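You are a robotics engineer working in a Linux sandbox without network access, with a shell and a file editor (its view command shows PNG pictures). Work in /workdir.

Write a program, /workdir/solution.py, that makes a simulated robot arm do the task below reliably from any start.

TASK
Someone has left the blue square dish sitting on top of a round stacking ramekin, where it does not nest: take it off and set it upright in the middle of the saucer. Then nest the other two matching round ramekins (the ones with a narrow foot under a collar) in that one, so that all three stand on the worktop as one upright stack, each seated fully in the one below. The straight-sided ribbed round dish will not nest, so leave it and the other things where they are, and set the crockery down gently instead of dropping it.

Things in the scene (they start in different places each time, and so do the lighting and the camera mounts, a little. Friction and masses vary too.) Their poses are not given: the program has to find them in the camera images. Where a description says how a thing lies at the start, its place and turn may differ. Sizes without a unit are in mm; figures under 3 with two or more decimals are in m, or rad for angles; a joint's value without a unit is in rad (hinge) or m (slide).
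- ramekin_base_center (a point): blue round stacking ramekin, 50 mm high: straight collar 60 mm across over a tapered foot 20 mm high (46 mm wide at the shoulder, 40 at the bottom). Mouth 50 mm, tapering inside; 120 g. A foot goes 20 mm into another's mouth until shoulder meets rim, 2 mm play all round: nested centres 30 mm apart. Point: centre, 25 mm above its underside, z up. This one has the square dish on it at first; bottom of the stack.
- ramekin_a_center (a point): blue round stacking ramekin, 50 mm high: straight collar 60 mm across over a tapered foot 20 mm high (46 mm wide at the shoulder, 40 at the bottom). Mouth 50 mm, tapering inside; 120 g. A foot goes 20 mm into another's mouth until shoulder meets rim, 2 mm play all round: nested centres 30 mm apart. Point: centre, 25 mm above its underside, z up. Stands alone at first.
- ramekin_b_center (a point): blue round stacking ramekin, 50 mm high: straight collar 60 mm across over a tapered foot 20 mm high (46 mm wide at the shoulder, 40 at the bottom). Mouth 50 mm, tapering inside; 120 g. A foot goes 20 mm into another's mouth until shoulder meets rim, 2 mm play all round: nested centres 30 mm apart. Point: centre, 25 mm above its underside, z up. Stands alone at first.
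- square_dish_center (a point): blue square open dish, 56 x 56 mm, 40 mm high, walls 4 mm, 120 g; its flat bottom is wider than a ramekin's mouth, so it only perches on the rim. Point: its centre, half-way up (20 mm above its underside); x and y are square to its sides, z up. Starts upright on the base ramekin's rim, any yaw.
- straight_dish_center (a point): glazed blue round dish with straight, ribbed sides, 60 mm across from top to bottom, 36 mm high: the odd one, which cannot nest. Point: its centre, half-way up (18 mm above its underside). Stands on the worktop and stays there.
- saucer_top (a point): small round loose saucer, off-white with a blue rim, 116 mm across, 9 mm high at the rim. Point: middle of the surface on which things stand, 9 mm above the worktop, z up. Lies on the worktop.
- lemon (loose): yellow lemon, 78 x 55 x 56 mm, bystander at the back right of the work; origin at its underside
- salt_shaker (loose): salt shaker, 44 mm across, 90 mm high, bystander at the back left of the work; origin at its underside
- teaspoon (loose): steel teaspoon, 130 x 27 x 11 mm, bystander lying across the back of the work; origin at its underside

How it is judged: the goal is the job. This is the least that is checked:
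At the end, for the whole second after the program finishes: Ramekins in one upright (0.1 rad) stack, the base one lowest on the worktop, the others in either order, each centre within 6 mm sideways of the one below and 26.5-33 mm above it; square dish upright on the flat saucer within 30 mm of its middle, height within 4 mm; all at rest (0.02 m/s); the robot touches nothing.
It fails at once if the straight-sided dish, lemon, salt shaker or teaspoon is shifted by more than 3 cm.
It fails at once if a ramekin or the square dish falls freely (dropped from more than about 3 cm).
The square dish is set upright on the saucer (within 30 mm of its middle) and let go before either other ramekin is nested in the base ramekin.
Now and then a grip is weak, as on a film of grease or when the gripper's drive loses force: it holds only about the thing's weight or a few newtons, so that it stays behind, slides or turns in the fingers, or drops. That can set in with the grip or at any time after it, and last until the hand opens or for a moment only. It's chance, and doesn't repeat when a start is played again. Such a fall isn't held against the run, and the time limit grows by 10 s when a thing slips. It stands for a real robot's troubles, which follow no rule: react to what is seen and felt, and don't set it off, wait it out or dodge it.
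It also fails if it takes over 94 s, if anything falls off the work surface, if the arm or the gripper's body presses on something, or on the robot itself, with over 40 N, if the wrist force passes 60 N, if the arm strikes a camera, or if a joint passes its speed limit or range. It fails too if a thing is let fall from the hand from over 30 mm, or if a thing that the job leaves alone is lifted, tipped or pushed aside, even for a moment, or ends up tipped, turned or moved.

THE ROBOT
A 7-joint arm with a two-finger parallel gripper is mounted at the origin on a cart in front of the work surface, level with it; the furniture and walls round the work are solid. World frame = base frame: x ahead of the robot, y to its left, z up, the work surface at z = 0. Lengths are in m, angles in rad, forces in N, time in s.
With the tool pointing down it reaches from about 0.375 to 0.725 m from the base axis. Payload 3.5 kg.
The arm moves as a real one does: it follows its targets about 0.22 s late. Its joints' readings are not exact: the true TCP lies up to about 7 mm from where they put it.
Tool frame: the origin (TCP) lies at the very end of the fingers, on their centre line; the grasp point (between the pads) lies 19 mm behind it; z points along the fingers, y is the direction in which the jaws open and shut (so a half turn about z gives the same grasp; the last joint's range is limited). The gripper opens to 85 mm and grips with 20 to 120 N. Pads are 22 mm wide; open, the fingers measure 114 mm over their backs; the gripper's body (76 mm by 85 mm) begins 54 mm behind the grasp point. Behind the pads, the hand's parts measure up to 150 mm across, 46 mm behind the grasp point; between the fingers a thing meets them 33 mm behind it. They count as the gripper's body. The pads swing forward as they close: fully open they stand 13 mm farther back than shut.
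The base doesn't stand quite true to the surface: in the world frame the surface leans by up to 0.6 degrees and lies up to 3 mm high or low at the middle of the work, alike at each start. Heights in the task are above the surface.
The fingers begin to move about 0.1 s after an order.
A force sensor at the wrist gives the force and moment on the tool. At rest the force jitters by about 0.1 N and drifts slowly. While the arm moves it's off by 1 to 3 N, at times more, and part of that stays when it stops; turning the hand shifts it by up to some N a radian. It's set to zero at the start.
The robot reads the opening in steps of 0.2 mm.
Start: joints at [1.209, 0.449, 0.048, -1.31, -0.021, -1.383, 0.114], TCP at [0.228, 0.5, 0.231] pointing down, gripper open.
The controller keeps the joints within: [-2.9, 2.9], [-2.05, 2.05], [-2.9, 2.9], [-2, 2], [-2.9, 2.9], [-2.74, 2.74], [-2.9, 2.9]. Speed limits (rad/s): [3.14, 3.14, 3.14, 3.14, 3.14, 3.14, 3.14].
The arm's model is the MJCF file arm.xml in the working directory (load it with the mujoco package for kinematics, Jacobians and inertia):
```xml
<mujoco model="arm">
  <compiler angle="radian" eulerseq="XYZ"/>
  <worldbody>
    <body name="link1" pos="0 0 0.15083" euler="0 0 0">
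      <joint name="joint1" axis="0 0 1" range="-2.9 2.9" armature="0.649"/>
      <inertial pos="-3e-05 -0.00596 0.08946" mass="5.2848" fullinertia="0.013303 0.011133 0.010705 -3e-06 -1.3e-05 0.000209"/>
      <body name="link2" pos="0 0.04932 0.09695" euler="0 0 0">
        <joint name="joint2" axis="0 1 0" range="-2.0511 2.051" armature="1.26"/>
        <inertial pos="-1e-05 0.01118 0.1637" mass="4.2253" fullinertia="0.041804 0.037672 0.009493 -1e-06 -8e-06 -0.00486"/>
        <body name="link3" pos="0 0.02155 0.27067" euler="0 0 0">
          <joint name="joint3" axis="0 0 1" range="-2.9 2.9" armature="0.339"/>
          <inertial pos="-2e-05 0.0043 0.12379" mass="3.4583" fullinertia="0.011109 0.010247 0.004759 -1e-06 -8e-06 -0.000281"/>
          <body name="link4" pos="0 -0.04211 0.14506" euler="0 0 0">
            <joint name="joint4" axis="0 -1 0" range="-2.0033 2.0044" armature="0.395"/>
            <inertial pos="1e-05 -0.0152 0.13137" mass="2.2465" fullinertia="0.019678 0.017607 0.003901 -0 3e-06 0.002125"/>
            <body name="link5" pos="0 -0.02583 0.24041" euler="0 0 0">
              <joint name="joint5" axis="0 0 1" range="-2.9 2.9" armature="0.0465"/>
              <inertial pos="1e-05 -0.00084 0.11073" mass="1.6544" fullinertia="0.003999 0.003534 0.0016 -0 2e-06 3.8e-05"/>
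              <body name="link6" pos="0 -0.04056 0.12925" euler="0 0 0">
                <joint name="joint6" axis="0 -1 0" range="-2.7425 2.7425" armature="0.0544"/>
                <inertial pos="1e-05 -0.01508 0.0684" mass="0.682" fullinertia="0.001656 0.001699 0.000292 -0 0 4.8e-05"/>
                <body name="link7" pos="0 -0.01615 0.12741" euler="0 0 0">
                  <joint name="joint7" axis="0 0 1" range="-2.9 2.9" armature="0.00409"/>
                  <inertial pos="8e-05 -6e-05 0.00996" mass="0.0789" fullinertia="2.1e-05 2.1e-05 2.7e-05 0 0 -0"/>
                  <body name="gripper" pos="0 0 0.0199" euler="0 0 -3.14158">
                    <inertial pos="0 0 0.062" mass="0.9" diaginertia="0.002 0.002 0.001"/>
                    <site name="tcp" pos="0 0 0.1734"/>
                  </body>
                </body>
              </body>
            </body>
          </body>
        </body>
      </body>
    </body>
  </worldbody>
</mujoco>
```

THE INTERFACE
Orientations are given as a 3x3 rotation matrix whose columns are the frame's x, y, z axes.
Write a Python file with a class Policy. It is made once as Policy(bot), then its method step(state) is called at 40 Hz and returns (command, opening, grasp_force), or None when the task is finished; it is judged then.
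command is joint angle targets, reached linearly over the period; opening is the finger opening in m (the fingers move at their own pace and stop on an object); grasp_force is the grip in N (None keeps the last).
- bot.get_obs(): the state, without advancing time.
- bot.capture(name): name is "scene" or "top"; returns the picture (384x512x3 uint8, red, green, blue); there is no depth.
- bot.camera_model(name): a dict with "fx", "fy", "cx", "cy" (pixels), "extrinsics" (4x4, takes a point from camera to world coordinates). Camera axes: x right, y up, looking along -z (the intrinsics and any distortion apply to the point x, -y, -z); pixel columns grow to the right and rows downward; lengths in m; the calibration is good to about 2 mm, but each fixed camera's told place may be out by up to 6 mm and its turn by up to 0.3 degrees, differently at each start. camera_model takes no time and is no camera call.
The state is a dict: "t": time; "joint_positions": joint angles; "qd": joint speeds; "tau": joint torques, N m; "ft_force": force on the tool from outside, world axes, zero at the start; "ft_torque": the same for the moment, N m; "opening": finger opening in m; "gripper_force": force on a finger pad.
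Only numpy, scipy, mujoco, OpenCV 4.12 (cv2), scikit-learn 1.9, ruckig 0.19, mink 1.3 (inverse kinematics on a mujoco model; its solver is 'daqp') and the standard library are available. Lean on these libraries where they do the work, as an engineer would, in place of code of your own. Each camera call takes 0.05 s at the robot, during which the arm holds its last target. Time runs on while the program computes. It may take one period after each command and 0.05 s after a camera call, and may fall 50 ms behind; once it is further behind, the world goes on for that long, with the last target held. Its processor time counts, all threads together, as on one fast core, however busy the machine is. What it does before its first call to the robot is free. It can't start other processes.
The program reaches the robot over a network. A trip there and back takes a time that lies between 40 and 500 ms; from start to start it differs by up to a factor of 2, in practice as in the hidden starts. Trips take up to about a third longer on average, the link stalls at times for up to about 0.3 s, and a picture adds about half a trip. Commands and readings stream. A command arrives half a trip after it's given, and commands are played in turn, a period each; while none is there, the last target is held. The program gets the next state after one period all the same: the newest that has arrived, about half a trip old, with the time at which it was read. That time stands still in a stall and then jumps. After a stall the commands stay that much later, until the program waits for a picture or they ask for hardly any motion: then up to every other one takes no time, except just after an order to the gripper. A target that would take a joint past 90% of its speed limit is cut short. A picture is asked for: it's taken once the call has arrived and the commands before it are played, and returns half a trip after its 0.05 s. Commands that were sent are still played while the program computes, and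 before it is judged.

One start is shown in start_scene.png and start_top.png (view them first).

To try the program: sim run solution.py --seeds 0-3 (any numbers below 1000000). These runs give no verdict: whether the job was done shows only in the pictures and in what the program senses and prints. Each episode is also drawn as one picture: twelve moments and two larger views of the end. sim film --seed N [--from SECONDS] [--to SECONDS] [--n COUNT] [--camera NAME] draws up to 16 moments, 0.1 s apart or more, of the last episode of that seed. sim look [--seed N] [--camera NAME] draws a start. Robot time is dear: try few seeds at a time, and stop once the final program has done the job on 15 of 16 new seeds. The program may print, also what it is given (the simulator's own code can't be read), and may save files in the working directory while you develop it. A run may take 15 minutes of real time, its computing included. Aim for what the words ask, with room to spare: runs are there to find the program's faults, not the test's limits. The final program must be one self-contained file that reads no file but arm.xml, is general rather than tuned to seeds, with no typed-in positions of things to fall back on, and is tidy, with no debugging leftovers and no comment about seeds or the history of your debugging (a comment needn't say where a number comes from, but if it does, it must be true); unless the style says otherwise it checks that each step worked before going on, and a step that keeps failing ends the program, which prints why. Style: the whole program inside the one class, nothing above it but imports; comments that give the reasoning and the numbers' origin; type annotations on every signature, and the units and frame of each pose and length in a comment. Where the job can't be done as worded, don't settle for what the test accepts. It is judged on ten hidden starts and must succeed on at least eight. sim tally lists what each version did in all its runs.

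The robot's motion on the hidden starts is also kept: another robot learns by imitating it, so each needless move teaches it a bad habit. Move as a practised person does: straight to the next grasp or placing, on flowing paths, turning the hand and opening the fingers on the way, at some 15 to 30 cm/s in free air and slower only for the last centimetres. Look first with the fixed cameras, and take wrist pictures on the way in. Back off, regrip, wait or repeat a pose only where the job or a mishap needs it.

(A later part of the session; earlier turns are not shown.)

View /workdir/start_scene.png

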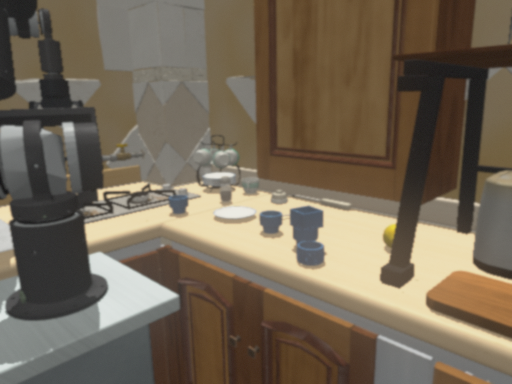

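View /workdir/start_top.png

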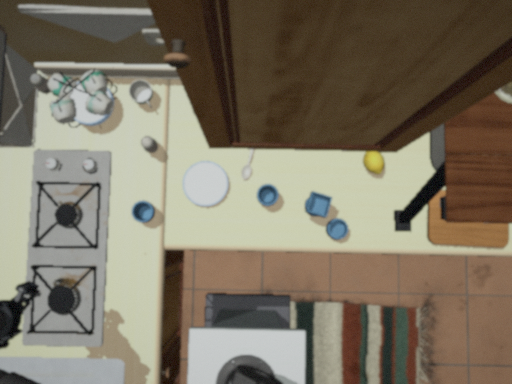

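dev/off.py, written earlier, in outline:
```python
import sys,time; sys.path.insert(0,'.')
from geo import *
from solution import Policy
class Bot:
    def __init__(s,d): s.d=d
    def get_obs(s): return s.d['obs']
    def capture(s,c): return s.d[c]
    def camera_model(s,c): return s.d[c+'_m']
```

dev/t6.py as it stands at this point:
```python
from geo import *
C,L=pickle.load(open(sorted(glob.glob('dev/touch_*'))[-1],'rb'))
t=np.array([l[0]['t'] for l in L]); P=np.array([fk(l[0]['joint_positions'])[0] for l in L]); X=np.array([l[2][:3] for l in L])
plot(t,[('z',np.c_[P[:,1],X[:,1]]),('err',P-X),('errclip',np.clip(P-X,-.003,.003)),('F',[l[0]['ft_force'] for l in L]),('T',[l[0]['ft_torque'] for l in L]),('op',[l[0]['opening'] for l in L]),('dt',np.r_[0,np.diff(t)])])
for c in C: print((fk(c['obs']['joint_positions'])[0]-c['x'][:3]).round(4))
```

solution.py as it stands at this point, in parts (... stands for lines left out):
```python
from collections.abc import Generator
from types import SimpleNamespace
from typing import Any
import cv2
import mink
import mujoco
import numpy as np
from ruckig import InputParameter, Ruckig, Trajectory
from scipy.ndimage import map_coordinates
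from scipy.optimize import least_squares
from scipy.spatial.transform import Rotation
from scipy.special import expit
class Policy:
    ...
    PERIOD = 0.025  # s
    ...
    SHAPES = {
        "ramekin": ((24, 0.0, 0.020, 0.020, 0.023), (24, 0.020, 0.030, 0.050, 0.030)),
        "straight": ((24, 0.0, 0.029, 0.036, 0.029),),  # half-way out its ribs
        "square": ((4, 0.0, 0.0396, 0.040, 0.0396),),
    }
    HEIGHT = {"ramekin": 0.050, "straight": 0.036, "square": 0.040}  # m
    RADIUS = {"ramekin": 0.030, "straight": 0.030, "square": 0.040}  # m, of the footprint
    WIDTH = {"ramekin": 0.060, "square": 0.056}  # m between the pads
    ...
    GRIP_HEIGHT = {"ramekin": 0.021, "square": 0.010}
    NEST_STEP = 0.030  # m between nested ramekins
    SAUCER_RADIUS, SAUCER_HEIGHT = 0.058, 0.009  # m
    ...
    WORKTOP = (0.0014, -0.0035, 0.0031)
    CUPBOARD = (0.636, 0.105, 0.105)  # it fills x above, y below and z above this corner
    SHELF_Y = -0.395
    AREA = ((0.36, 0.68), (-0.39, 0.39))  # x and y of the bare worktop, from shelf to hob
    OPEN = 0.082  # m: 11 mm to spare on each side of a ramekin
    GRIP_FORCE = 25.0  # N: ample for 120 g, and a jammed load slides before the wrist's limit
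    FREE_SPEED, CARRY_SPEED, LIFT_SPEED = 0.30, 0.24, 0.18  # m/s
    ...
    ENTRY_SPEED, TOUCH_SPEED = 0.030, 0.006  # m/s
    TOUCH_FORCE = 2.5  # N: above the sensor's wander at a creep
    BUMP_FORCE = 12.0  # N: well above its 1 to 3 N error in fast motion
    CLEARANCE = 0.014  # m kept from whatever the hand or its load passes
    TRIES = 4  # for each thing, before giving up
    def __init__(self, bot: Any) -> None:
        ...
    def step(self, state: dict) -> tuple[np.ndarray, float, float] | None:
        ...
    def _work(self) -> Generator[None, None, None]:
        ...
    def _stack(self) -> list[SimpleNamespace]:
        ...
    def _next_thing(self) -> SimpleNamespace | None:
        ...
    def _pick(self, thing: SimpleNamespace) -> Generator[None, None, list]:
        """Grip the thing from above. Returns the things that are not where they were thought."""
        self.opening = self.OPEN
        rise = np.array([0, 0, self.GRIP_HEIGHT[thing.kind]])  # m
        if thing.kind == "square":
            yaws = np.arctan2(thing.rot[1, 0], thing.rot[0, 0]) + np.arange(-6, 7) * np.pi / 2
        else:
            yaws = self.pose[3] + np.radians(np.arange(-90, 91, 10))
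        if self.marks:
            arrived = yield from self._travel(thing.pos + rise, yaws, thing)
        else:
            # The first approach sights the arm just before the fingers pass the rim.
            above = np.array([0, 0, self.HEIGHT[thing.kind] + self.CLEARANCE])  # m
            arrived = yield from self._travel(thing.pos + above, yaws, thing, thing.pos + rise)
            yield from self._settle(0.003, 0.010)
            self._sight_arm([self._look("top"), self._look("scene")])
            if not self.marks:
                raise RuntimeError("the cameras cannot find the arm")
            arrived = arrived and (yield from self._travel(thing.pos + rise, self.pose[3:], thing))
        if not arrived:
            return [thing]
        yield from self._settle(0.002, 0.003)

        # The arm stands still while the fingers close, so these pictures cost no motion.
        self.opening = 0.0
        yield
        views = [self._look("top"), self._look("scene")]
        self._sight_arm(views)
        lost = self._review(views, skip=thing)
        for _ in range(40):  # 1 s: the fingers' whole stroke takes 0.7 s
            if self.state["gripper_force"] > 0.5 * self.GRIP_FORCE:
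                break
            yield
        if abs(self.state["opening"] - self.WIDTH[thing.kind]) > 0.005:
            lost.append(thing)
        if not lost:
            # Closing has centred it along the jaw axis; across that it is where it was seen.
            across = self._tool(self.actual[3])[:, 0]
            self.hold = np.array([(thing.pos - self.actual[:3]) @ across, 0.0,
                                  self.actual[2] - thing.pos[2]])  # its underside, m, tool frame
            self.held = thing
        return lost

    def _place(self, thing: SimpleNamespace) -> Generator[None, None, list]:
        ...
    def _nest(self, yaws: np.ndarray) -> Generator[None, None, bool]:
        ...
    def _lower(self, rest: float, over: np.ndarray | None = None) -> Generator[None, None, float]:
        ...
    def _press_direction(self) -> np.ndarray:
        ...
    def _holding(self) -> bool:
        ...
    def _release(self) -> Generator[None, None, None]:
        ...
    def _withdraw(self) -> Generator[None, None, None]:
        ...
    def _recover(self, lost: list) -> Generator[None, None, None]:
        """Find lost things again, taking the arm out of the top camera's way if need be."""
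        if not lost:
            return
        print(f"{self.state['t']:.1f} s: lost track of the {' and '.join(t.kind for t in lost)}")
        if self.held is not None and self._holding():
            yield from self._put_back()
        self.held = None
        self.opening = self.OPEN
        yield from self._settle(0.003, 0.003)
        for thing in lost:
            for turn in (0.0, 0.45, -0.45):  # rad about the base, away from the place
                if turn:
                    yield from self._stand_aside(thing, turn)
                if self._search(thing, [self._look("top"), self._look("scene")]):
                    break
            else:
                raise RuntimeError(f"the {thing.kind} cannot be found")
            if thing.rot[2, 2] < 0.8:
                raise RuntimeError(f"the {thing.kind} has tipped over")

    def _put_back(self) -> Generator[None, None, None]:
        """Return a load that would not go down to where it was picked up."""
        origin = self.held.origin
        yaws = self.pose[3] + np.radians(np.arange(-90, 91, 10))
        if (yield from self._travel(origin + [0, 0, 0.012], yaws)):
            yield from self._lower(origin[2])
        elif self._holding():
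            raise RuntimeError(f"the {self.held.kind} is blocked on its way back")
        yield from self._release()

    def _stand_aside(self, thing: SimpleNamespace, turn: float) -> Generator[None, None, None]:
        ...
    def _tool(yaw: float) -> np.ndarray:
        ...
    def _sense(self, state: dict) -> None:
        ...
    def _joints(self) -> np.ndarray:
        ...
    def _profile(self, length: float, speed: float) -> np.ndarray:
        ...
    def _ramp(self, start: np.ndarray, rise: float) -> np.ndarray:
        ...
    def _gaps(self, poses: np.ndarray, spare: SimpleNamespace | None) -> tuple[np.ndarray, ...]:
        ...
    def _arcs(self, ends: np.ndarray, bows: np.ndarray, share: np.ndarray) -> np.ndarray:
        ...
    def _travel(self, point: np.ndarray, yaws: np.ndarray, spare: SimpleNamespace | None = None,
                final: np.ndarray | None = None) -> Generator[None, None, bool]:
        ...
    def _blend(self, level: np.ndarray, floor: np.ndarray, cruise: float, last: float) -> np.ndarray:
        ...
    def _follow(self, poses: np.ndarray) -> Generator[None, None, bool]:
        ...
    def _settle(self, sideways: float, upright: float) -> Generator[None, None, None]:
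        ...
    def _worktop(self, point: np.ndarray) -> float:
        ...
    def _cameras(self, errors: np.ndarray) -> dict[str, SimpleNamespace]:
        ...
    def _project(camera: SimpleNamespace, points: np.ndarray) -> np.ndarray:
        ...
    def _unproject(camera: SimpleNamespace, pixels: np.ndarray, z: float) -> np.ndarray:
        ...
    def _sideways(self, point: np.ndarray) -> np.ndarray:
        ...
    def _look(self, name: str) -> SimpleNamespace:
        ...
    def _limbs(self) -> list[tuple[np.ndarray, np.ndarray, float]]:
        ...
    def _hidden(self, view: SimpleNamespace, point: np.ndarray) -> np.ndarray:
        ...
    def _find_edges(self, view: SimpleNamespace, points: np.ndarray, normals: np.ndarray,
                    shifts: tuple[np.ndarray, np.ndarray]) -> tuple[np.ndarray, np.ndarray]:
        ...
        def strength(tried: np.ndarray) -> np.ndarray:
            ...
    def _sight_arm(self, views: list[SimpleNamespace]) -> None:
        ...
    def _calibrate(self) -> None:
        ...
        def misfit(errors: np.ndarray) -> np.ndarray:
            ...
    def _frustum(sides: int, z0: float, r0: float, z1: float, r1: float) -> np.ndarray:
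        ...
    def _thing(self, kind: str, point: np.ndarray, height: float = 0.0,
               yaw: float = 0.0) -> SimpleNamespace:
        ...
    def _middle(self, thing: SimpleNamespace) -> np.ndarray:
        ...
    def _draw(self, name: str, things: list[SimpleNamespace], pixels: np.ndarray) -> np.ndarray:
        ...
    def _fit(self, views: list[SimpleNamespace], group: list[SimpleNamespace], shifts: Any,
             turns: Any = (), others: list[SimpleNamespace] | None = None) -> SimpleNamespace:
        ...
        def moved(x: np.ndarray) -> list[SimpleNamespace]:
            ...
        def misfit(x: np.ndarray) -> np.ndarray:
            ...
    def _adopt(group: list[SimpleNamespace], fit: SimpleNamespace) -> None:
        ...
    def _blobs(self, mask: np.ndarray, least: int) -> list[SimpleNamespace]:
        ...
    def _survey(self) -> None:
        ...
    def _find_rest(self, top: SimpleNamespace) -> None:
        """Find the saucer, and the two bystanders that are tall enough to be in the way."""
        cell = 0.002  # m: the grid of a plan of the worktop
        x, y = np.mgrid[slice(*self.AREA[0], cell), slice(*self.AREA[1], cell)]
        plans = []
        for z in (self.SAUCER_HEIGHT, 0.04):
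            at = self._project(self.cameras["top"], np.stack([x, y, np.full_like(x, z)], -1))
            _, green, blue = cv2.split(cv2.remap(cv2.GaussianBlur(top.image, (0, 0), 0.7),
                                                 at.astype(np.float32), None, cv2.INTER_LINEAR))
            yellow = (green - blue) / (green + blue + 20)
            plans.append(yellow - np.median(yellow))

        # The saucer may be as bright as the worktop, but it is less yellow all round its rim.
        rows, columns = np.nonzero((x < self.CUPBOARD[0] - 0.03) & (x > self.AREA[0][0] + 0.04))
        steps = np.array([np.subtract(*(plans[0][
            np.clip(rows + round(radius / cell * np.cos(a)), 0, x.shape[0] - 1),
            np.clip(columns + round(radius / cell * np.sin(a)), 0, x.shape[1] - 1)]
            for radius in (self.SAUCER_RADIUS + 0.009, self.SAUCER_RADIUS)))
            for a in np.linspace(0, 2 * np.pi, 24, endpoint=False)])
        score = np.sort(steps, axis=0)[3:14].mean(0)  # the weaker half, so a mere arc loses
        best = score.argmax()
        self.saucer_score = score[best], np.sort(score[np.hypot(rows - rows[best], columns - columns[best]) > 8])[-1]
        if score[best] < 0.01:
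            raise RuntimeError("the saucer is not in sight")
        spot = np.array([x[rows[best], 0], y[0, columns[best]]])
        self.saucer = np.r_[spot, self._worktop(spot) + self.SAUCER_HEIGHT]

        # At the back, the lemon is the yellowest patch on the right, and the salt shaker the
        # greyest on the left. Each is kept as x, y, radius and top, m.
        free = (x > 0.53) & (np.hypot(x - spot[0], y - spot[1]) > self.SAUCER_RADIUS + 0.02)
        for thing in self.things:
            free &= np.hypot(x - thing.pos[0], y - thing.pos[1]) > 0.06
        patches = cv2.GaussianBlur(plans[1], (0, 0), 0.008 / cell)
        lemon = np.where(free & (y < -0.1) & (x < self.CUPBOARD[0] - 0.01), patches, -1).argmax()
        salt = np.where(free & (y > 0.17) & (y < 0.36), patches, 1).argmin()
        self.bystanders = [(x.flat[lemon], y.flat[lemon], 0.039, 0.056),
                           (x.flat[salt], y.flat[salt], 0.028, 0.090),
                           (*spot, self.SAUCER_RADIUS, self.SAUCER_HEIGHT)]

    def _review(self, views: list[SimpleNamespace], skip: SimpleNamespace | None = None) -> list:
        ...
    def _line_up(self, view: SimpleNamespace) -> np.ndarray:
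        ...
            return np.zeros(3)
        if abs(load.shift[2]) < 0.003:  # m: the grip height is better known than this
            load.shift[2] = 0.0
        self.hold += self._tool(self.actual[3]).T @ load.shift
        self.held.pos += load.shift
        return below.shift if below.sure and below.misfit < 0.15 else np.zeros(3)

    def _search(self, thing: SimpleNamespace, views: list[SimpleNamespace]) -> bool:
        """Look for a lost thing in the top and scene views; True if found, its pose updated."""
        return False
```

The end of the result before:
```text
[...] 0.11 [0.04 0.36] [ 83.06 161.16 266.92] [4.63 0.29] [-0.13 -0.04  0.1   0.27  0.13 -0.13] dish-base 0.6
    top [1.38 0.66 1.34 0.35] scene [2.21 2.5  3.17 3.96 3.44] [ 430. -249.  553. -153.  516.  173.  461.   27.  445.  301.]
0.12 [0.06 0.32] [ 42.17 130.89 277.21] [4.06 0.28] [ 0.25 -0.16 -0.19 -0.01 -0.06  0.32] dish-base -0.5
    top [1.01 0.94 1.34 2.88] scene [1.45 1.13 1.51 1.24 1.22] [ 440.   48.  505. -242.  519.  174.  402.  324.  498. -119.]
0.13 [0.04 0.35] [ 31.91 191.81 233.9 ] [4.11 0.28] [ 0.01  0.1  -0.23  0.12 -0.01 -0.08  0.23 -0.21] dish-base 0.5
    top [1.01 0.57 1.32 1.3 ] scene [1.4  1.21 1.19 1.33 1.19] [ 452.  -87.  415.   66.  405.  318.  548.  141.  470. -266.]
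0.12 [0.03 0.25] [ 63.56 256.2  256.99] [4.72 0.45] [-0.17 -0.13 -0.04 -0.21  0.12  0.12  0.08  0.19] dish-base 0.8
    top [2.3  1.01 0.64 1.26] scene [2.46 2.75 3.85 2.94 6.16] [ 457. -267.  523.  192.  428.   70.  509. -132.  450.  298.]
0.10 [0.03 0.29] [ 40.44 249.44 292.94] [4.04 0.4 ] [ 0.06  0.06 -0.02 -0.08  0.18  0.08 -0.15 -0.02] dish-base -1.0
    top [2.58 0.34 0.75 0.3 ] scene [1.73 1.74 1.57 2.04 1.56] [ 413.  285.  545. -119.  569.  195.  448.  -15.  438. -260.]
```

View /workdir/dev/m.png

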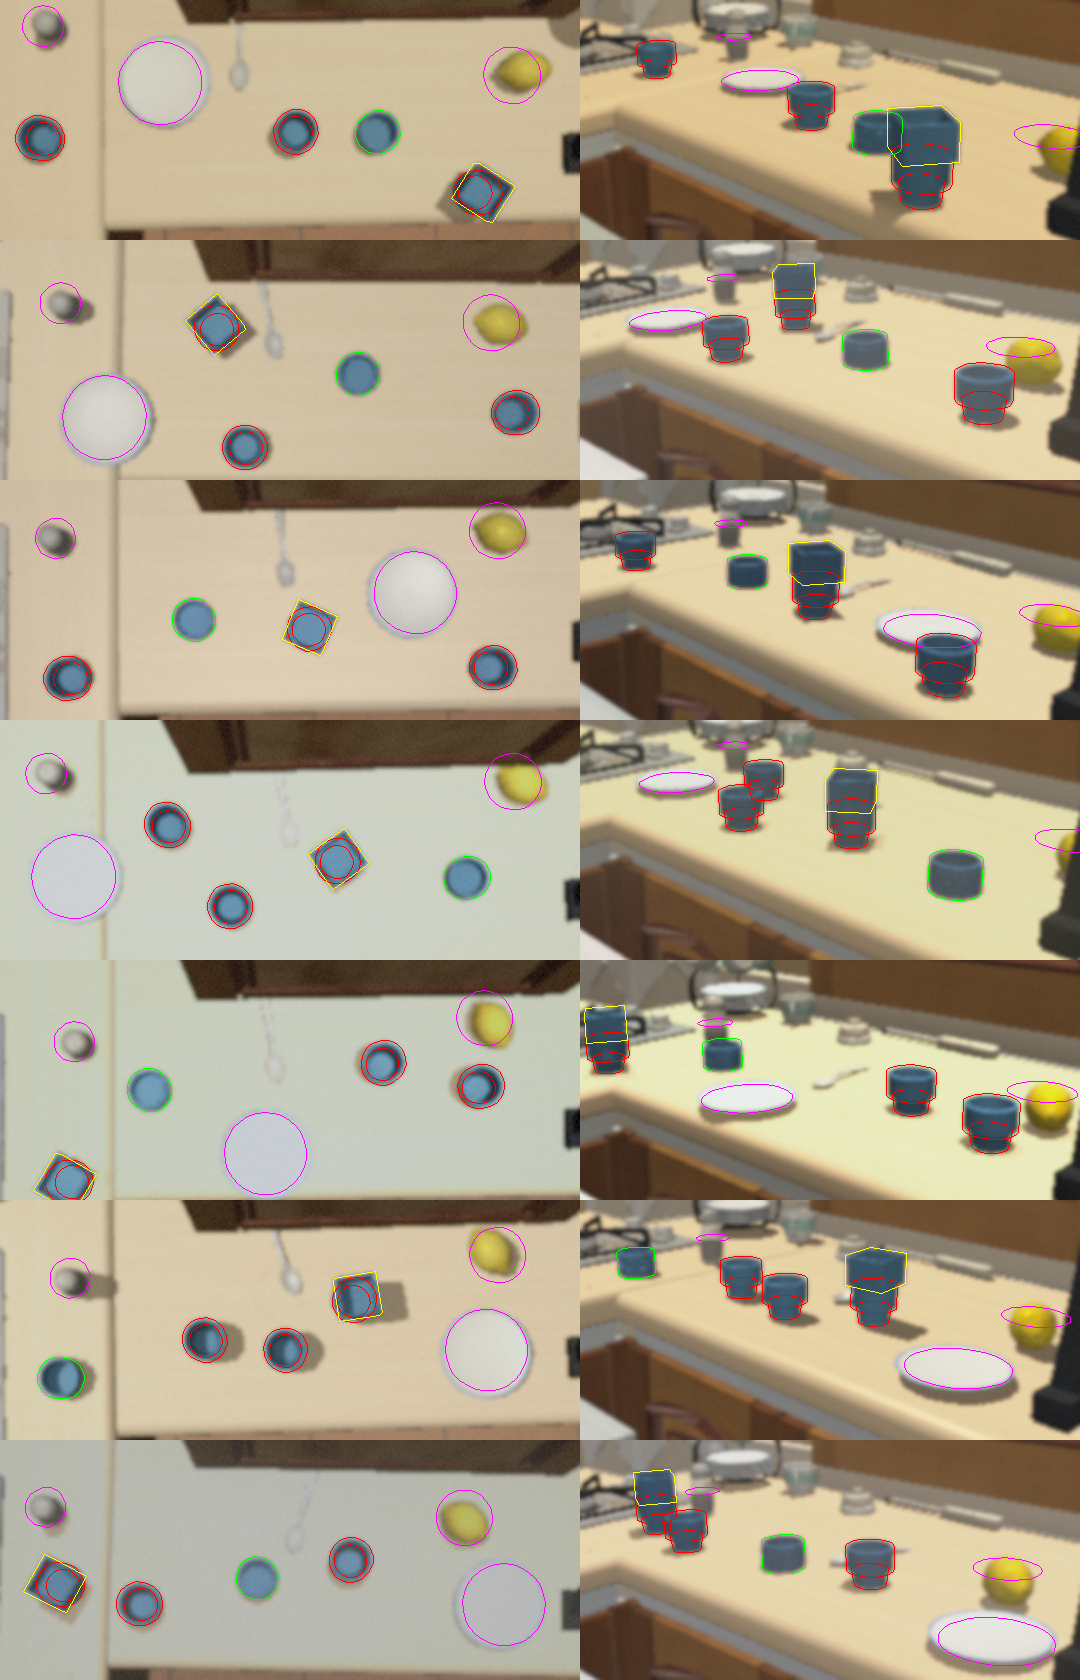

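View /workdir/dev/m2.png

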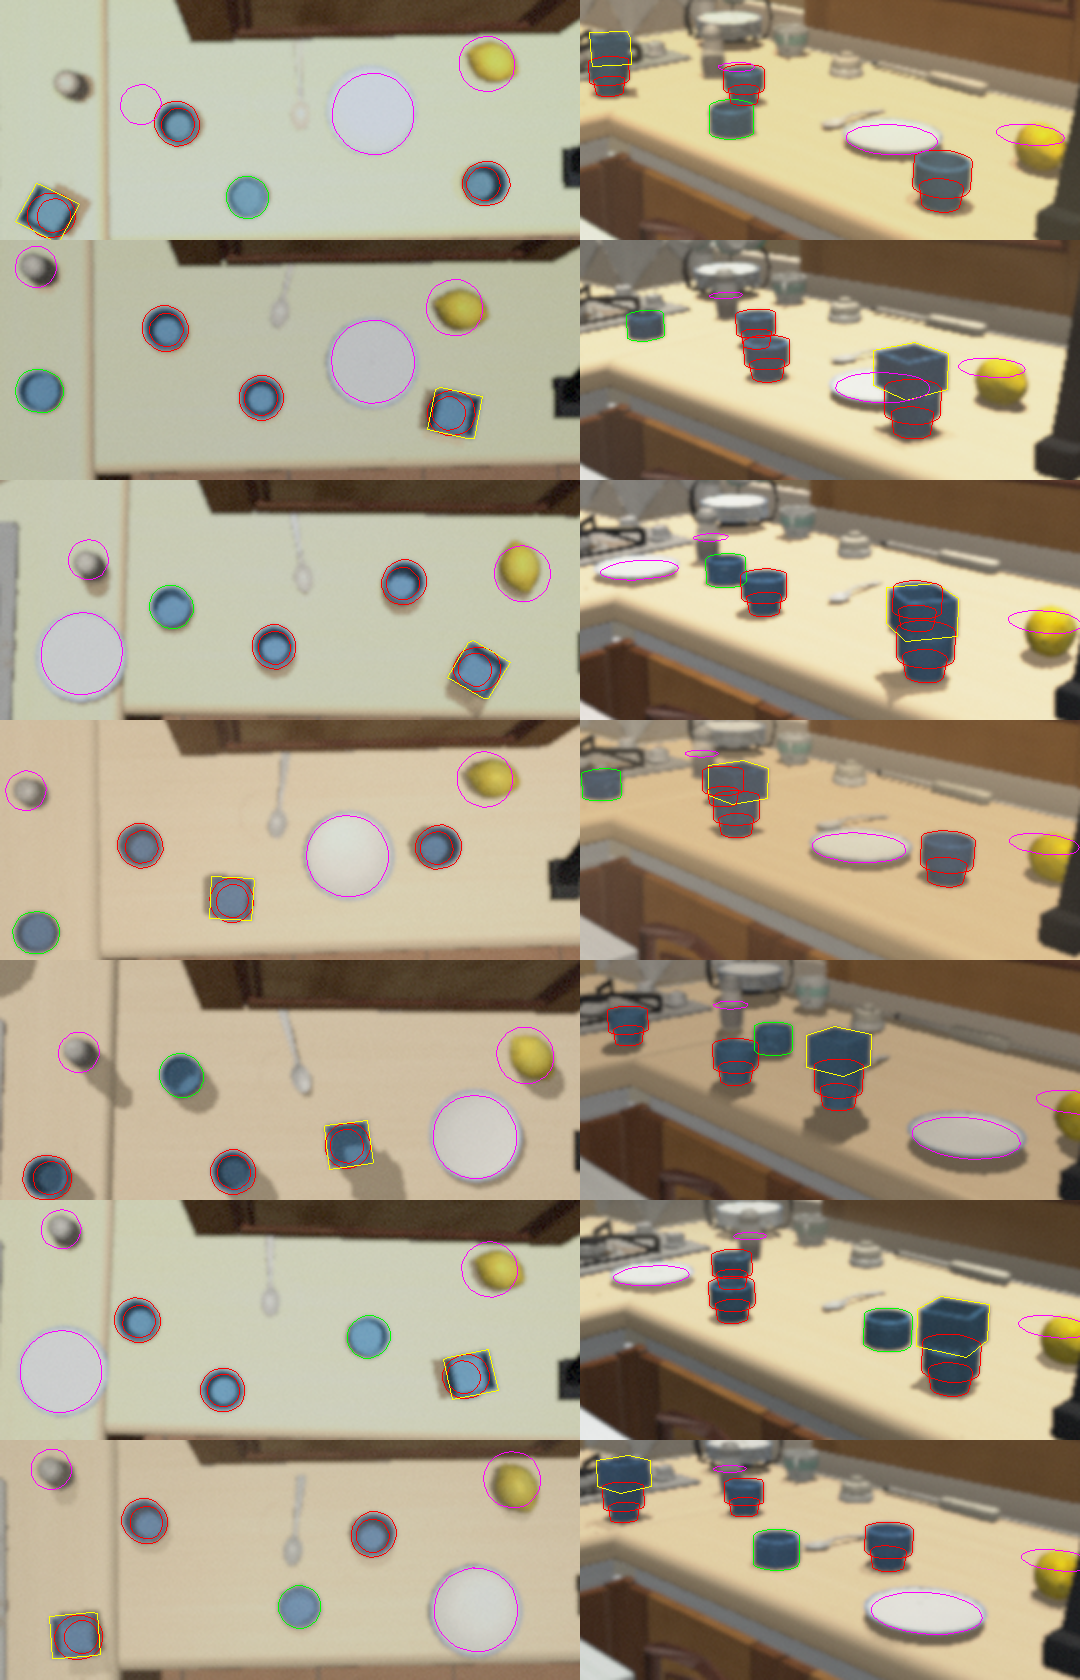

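```bash
cd /workdir; python - <<'E'
s=open('solution.py').read()
def rep(a,b,new):
    global s
    i=s.index(a); j=s.index(b,i); s=s[:i]+new+s[j:]
s=s.replace('''        salt = np.where(free & (y > 0.17) & (y < 0.36), patches, 1).argmin()
''','''        patches += 0.08 * cv2.GaussianBlur(green / np.median(green), (0, 0), 0.008 / cell)
        salt = np.where(free & (y > 0.2) & (y < 0.36), patches, np.inf).argmin()
''').replace("        # greyest on the left. Each","        # greyest and darkest on the left. Each")
open('solution.py','w').write(s)
E
cat > dev/t8.py <<'E'
from off import *
np.set_printoptions(precision=2,suppress=True,linewidth=200)
print([np.round(np.array((lambda p:(p._survey(),p.bystanders[1][:2])[1])(Policy(Bot(d))))*1000).tolist() for d in caps()])
for f in sorted(glob.glob('dev/exp_*')+glob.glob('dev/touch_*')):
    C,L=pickle.load(open(f,'rb')); b=Bot(C[0]); p=Policy(b); p._survey(); print(f)
    fe=p._find_edges
    def g(*a):
        r=fe(*a); print('   ',a[0].name,r[0],'%.1f'%np.percentile(r[1],30),end=''); return r
    p._find_edges=g
    for c in C[1:]:
        b.d=c; old=p.base.pos.copy(); t=time.process_time(); p._sight_arm([p._look('top'),p._look('scene')]); print('  at',p.actual[:3],'moved',(p.base.pos-old)*1e3,'%.3f'%(time.process_time()-t))
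    for n,pt,px,w in p.marks: print(n,(px-p._project(p.cameras[n],pt))*(w>0),end='; ')
    print()
    for n in p.cameras: print((p.cameras[n].pos-p.told[n]['extrinsics'][:3,3])*1e3,np.degrees(cv2.Rodrigues(p.cameras[n].rot@p.told[n]['extrinsics'][:3,:3].T)[0].ravel()))
    print(np.ravel([p._project(p.cameras['scene'],p._unproject(p.cameras['top'],a,z))-b for a,b,z in p.ties]))
E
export OMP_NUM_THREADS=1 OPENBLAS_NUM_THREADS=1; python dev/t8.py
```

```text
[[634.0, 304.0], [608.0, 304.0], [602.0, 308.0], [636.0, 292.0], [580.0, 274.0], [582.0, 286.0], [576.0, 312.0], [584.0, 270.0], [638.0, 298.0], [570.0, 278.0], [596.0, 324.0], [570.0, 272.0], [640.0, 296.0], [640.0, 314.0]]
dev/exp_1799216955536.pkl
    top [ 0.  -0.5] 17.3    scene [-0.1  0. ] 47.7  at [0.45 0.28 0.13] moved [-0.6  -0.23  0.  ] 0.022
    top [ 0.1 -0.1] 18.4    scene [0.1 0. ] 48.1  at [0.45 0.28 0.13] moved [-0.1  0.1  0. ] 0.023
    top [0.  0.1] 39.2    scene [0.2 0. ] 40.0  at [0.54 0.1  0.13] moved [-0.02  0.14  0.  ] 0.022
    top [0.1 0.6] 51.6    scene [0.1 0. ] 44.0  at [0.43 0.05 0.13] moved [0.27 0.3  0.  ] 0.025
    top [-0.3  0. ] 49.0    scene [-0.1  0. ] 33.8  at [ 0.5  -0.08  0.13] moved [ 0.   -0.17  0.  ] 0.026
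    top [ 0.1 -0.2] 43.0    scene [0.3 0. ] 25.0  at [ 0.45 -0.26  0.13] moved [-0.11  0.08  0.  ] 0.027
top [ 0.01 -0.21]; scene [-0.2  0. ]; top [ 0.05 -0.19]; scene [0. 0.]; top [-0.03 -0.03]; scene [0.11 0.  ]; top [0.1  0.47]; scene [0.06 0.  ]; top [-0.21  0.07]; scene [-0.13  0.  ]; top [ 0.03 -0.1 ]; scene [0.14 0.  ]; 
[-1.36 -1.64  1.1 ] [-0.06  0.08  0.  ]
[ 1.    2.07 -1.93] [-0.17  0.06  0.01]
[-0.2   0.34  0.01 -0.1   0.   -0.09  0.17 -0.01]
dev/touch_1799217387765.pkl
    top [0.2 0. ] 46.5    scene [-0.1  0. ] 36.7  at [ 0.48  0.14 -0.  ] moved [0.23 0.27 0.  ] 0.022
    top [0.1 0. ] 46.5    scene [0.3 0. ] 12.1  at [ 0.49  0.01 -0.  ] moved [-0.14  0.24  0.  ] 0.021
    top [0.1 0.1] 54.0    scene [0.5 0. ] 5.4  at [ 0.44 -0.04 -0.  ] moved [0.07 0.08 0.  ] 0.022
    top [ 0.  -0.4] 26.2    scene [0.1 0. ] 28.1  at [ 0.56 -0.17 -0.  ] moved [-0.2 -0.1  0. ] 0.023
    top [-0.1  0.1] 54.3    scene [0. 0.] 26.6  at [ 0.43 -0.23 -0.  ] moved [0.01 0.01 0.  ] 0.024
top [ 0.   -0.02]; scene [-0.2  0. ]; top [0.01 0.07]; scene [0.13 0.  ]; top [0.07 0.14]; top [ 0.02 -0.29]; scene [0.04 0.  ]; top [-0.08  0.07]; scene [ 0.01 -0.  ]; 
[-1.07 -0.98  0.86] [-0.07  0.07 -0.04]
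[ 1.26  2.18 -1.99] [-0.15  0.07  0.01]
[-0.15  0.36 -0.07 -0.12  0.   -0.09  0.22 -0.01]
dev/touch_1799217389319.pkl
    top [-0.2  2.9] 59.9    scene [-2.7  0. ] 24.3  at [0.43 0.18 0.  ] moved [ 7.1 -1.4  0. ] 0.024
    top [-0.4  0.2] 47.4    scene [0.2 0. ] 15.2  at [ 0.54  0.06 -0.  ] moved [-0.2  -0.23  0.  ] 0.030
    top [-0.3 -0.1] 53.3    scene [-0.6  0. ] 61.4  at [ 0.44 -0.02 -0.  ] moved [ 0.13 -0.5   0.  ] 0.027
    top [-0.3 -0.8] 43.6    scene [-0.2  0. ] 27.5  at [ 0.56 -0.16 -0.  ] moved [-0.51 -0.4   0.  ] 0.028
    top [-0.6  0. ] 59.0    scene [-0.1  0. ] 40.3  at [ 0.42 -0.19 -0.  ] moved [-0.07 -0.26  0.  ] 0.027
top [0.45 0.06]; scene [-0.15 -0.  ]; top [0.07 0.28]; scene [0.38 0.  ]; top [0.04 0.1 ]; scene [-0.34  0.  ]; top [ 0.02 -0.59]; scene [-0.1  0. ]; top [-0.44  0.01]; scene [-0.04  0.  ]; 
[ 2.7  -1.56  3.44] [-0.12 -0.17  0.02]
[ 2.98 -1.48 -1.84] [ 0.05  0.02 -0.26]
[-0.21  0.19 -0.21  0.05 -0.14  0.09  0.52 -0.38]
```

```bash
cd /workdir; python - <<'E'
s=open('solution.py').read()
def rep(a,b,new):
    global s
    i=s.index(a); j=s.index(b,i) if b else len(s); s=s[:i]+new+s[j:]
rep('    def _search',None,'''    def _search(self, thing: SimpleNamespace, top: SimpleNamespace, scene: SimpleNamespace) -> bool:
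        """Look for a lost thing in both views; True if it is found, and its pose updated."""
        others = [t for t in self.things if t is not thing]
        stack = [t for t in self._stack() if t is not thing]
        seat = self._thing(thing.kind, stack[-1].pos, len(stack) * self.NEST_STEP)
        # If it stayed behind or slid into its seat, the side view is proof enough.
        for guess in [thing.origin] + [seat] * (thing.kind == "ramekin"):
            fit = self._fit([scene], [guess], [self._sideways(guess.pos), [0, 0, 1.0]], others=others)
            if fit.sure and fit.misfit < 0.07 and np.abs(fit.shift).max() < 0.002:
                thing.pos, thing.rot = guess.pos + fit.shift * [1, 1, 0], guess.rot
                return True

        # Otherwise it is the blue that nothing else explains, or lies on one of the others.
        pixels = np.argwhere(top.cover > 0.5)[:, ::-1]
        stray = np.zeros(top.cover.shape, bool)
        stray[tuple(pixels[self._draw("top", others, pixels) < 0.005].T[::-1])] = True
        blobs = self._blobs(stray, 100)[:2]
        standing = [self._thing(thing.kind, blob.pos, 0.0, blob.yaw) for blob in blobs]
        standing += [self._thing(thing.kind, t.pos, t.pos[2] + self.HEIGHT[t.kind] - 0.015)
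                     for t in others if t is stack[-1] or t.kind != "ramekin"]
        fallen = []
        for blob in blobs[:1]:
            for tilt, yaw in [(np.pi / 2, k * np.pi / 4) for k in range(8)] + [(np.pi, blob.yaw)]:
                guess = self._thing(thing.kind, blob.pos, 0.028)
                guess.rot = Rotation.from_euler("yz", [tilt, yaw]).as_matrix()
                guess.pos -= guess.rot[:, 2] * self.HEIGHT[thing.kind] / 2
                fallen.append(guess)
        fits = []
        for guesses in (standing, fallen):
            for guess in guesses:
                spins = guess.rot.T[:3 if thing.kind == "square" else 2]
                fit = self._fit([top, scene], [guess], np.eye(3), spins, others)
                fits += [fit] * fit.sure
            best = min(fits, key=lambda fit: fit.misfit, default=None)
            if best is not None and best.misfit < (0.035 if guesses is standing else 0.07):
                self._adopt([thing], best)
                self._bed_down(thing)
                return True
        return False

    def _bed_down(self, thing: SimpleNamespace) -> None:
        """A thing seen nearly upright and nearly on the worktop or the saucer is exactly so."""
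        on_saucer = np.hypot(*(thing.pos - self.saucer)[:2]) < self.SAUCER_RADIUS - 0.015
        floor = self.saucer[2] if on_saucer else self._worktop(thing.pos)
        if thing.rot[2, 2] > 0.97 and abs(thing.pos[2] - floor) < 0.005:
            thing.pos = np.r_[self._middle(thing)[:2], floor]
            thing.rot = Rotation.from_euler("z", np.arctan2(*thing.rot[1::-1, 0])).as_matrix()
''')
s=s.replace('self._search(thing, [self._look("top"), self._look("scene")])','self._search(thing, self._look("top"), self._look("scene"))')
s=s.replace("origin = self.held.origin\n","origin = self.held.origin.pos\n")
s=s.replace('''        rise = np.array([0, 0, self.GRIP_HEIGHT[thing.kind]])  # m
        if thing.kind == "square":
            yaws = np.arctan2(thing.rot[1, 0], thing.rot[0, 0]) + np.arange(-6, 7) * np.pi / 2
''','''        rise = np.array([0, 0, self.GRIP_HEIGHT[thing.kind]])  # m
        if thing.kind == "square":
            yaws = np.arctan2(thing.rot[1, 0], thing.rot[0, 0]) + np.arange(-6, 7) * np.pi / 2
''')
s=s.replace('''        if not arrived:
            return [thing]
''','''        thing.origin = SimpleNamespace(kind=thing.kind, pos=thing.pos.copy(), rot=thing.rot)
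        if not arrived:
            return [thing]
''')
s=s.replace("fits += [fit] * fit.sure","fits += [fit] if fit.sure else []")
open('solution.py','w').write(s)
E
cat > dev/hook.py <<'E'

import pickle, time
_P = Policy
class Policy(_P):
    def __init__(s, bot):
        s.log=[]; s.caps=[]; s.ev=[]
        class B:
            get_obs=bot.get_obs; camera_model=bot.camera_model
            @staticmethod
            def capture(n):
                im=bot.capture(n); s.caps.append(dict(name=n,im=im,obs=bot.get_obs(),things=[(t.kind,t.pos.copy(),t.rot.copy()) for t in s.things],cams=s.cameras)); return im
        np.set_printoptions(precision=1,suppress=True,linewidth=200)
        _P.__init__(s,B); s.quiet=False
    def say(s,*a): print('%.1f'%s.state['t'],*a)
    def _fit(s,views,group,*a,**k):
        f=_P._fit(s,views,group,*a,**k)
        if s.log: s.say('  fit',[v.name for v in views],[t.kind[:3] for t in group],'HELD' if group[0] is s.held else '',f.shift*1e3,'mis %.3f grip %.1f'%(f.misfit,f.grip))
        return f
    def _sight_arm(s,v):
        o=s.base.pos.copy(); n=len(s.marks); _P._sight_arm(s,v); s.say('sight',len(s.marks)-n,(s.base.pos-o)*1e3,'at',s.actual[:3]*1e3,'yaw %.0f'%np.degrees(s.actual[3]))
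    def _lower(s,*a):
        g=yield from _P._lower(s,*a); s.say('lower gap %.1f'%(g*1e3),s.press[:3],s._press_direction(),'hold',s.hold*1e3); return g
    def step(s,st):
        r=_P.step(s,st)
        if r is None: pickle.dump((s.caps,s.log,s.told),open('dev/runs/%d_%d.pkl'%(round(s.told['top']['extrinsics'][0,3]*1e6),time.time()),'wb')); print('id',round(s.told['top']['extrinsics'][0,3]*1e6))
        else: s.log.append((st,r[0],s.pose.copy(),r[1]))
        return r
E
cat > dev/mock.py <<'E'
from off import *
np.set_printoptions(precision=1,suppress=True,linewidth=200)
class Mk(Policy):
    def _sight_arm(s,v): s.marks=[1]
    def _review(s,*a,**k): return []
    def _line_up(s,v): return np.zeros(3)
    def _look(s,n): return Policy._look(s,n) if n not in s.first else None
    def _lower(s,rest,over=None):
        s.rest=rest; g=yield from Policy._lower(s,rest,over); s.rest=None; return g
    rest=None
for i,d in enumerate(caps()):
    b=Bot(d); p=Mk(b); q=d['obs']['joint_positions'].copy(); q1=q.copy(); op=.085; t=0; L=[]; mg=[]; worst=0
    while True:
        st=dict(t=t,joint_positions=q.copy(),opening=op,gripper_force=25.*(p.opening==0 and op<=w),ft_force=np.zeros(3),ft_torque=np.zeros(3))
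        if p.rest is not None and fk(q)[0][2]-p.hold[2]<p.rest: st['ft_force']=np.array([0,0,5.])
        c=time.process_time(); r=p.step(st); worst=max(worst,(time.process_time()-c)*(t>0))
        if r is None: break
        w=.056 if p.dish.tries and not any(x.tries for x in p.ramekins) else .06
        q1+=(r[0]-q1)*.17; q+=(q1-q)*.17; t+=.025; op+=np.clip(max(r[1],w)-op,-.003,.003)
        P,R=fk(r[0]); L.append(np.r_[p.pose,r[0],np.linalg.norm(P-p.pose[:3]),np.arccos(-R[2,2])])
        g=p._gaps(np.r_[p.actual[:3],p.pose[3]],p.base if p.held is p.dish or p.held is None else p._stack()[-1]); mg.append((g[1],g[2] if p.held else 1))
    L=np.array(L); v=abs(np.diff(L[:,4:11],axis=0)).max(0)*40
    print(i,'qd',v,'ikerr %.1f tilt %.2f'%(L[:,11].max()*1e3,np.degrees(L[:,12].max())),'gaps',np.min(mg,0)*1e3,'cpu %.3f'%worst)
    if i==1: T=np.arange(len(L))/40; plot(T,[('xy',L[:,:2]),('z',L[:,2]),('yaw',L[:,3]),('speed',np.r_[0,np.linalg.norm(np.diff(L[:,:3],axis=0),axis=1)*40]),('q',L[:,4:11])])
E
mkdir -p dev/runs; export OMP_NUM_THREADS=1 OPENBLAS_NUM_THREADS=1; python dev/mock.py
```

View /workdir/dev/m.png

```text
Done at 23.0 s
0 qd [0.9 0.6 0.2 0.7 0.1 0.4 0.8] ikerr 0.0 tilt nan gaps [ 7.3 -0.2] cpu 0.002
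Done at 20.5 s
1 qd [0.6 0.5 0.2 0.9 0.1 0.7 1.2] ikerr 0.0 tilt nan gaps [5.  0.5] cpu 0.002
Done at 20.0 s
2 qd [0.7 0.5 0.2 0.6 0.1 0.4 0.7] ikerr 0.0 tilt nan gaps [38.9 -1.1] cpu 0.002
Done at 19.8 s
3 qd [0.7 0.5 0.2 0.6 0.1 0.5 0.6] ikerr 0.0 tilt nan gaps [18.4  0.4] cpu 0.002
Done at 22.4 s
4 qd [0.7 0.5 0.2 0.7 0.1 0.5 0.6] ikerr 0.0 tilt nan gaps [20.7 -0.1] cpu 0.002
Done at 19.6 s
5 qd [0.7 0.5 0.2 0.6 0.1 0.6 0.9] ikerr 0.0 tilt nan gaps [17.4 -1.2] cpu 0.002
Done at 20.5 s
6 qd [0.6 0.4 0.2 0.6 0.1 0.5 0.6] ikerr 0.0 tilt nan gaps [36.5 -1.3] cpu 0.002
Done at 20.9 s
7 qd [0.6 0.5 0.2 0.5 0.1 0.5 0.6] ikerr 0.0 tilt nan gaps [20.1 -1. ] cpu 0.003
Done at 21.1 s
8 qd [0.9 0.6 0.2 0.7 0.1 0.4 0.9] ikerr 0.0 tilt nan gaps [15.2 -0.9] cpu 0.002
Done at 21.6 s
9 qd [0.9 0.6 0.2 0.7 0.1 0.4 0.8] ikerr 0.0 tilt nan gaps [22.4  0.7] cpu 0.002
Done at 18.9 s
10 qd [0.7 0.6 0.2 0.7 0.1 0.5 0.9] ikerr 0.0 tilt nan gaps [55.8 -0.8] cpu 0.002
Done at 21.0 s
11 qd [0.8 0.5 0.2 0.6 0.1 0.5 1. ] ikerr 0.0 tilt nan gaps [85.8 -1.1] cpu 0.002
Done at 23.2 s
12 qd [0.8 0.6 0.2 0.7 0.1 0.5 1.1] ikerr 0.0 tilt nan gaps [62.3  0.7] cpu 0.002
Done at 20.3 s
13 qd [0.6 0.5 0.2 0.6 0.1 0.5 1.1] ikerr 0.0 tilt nan gaps [16.2 -1. ] cpu 0.002
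/workdir/dev/mock.py:20: RuntimeWarning: invalid value encountered in arccos
  P,R=fk(r[0]); L.append(np.r_[p.pose,r[0],np.linalg.norm(P-p.pose[:3]),np.arccos(-R[2,2])])
```

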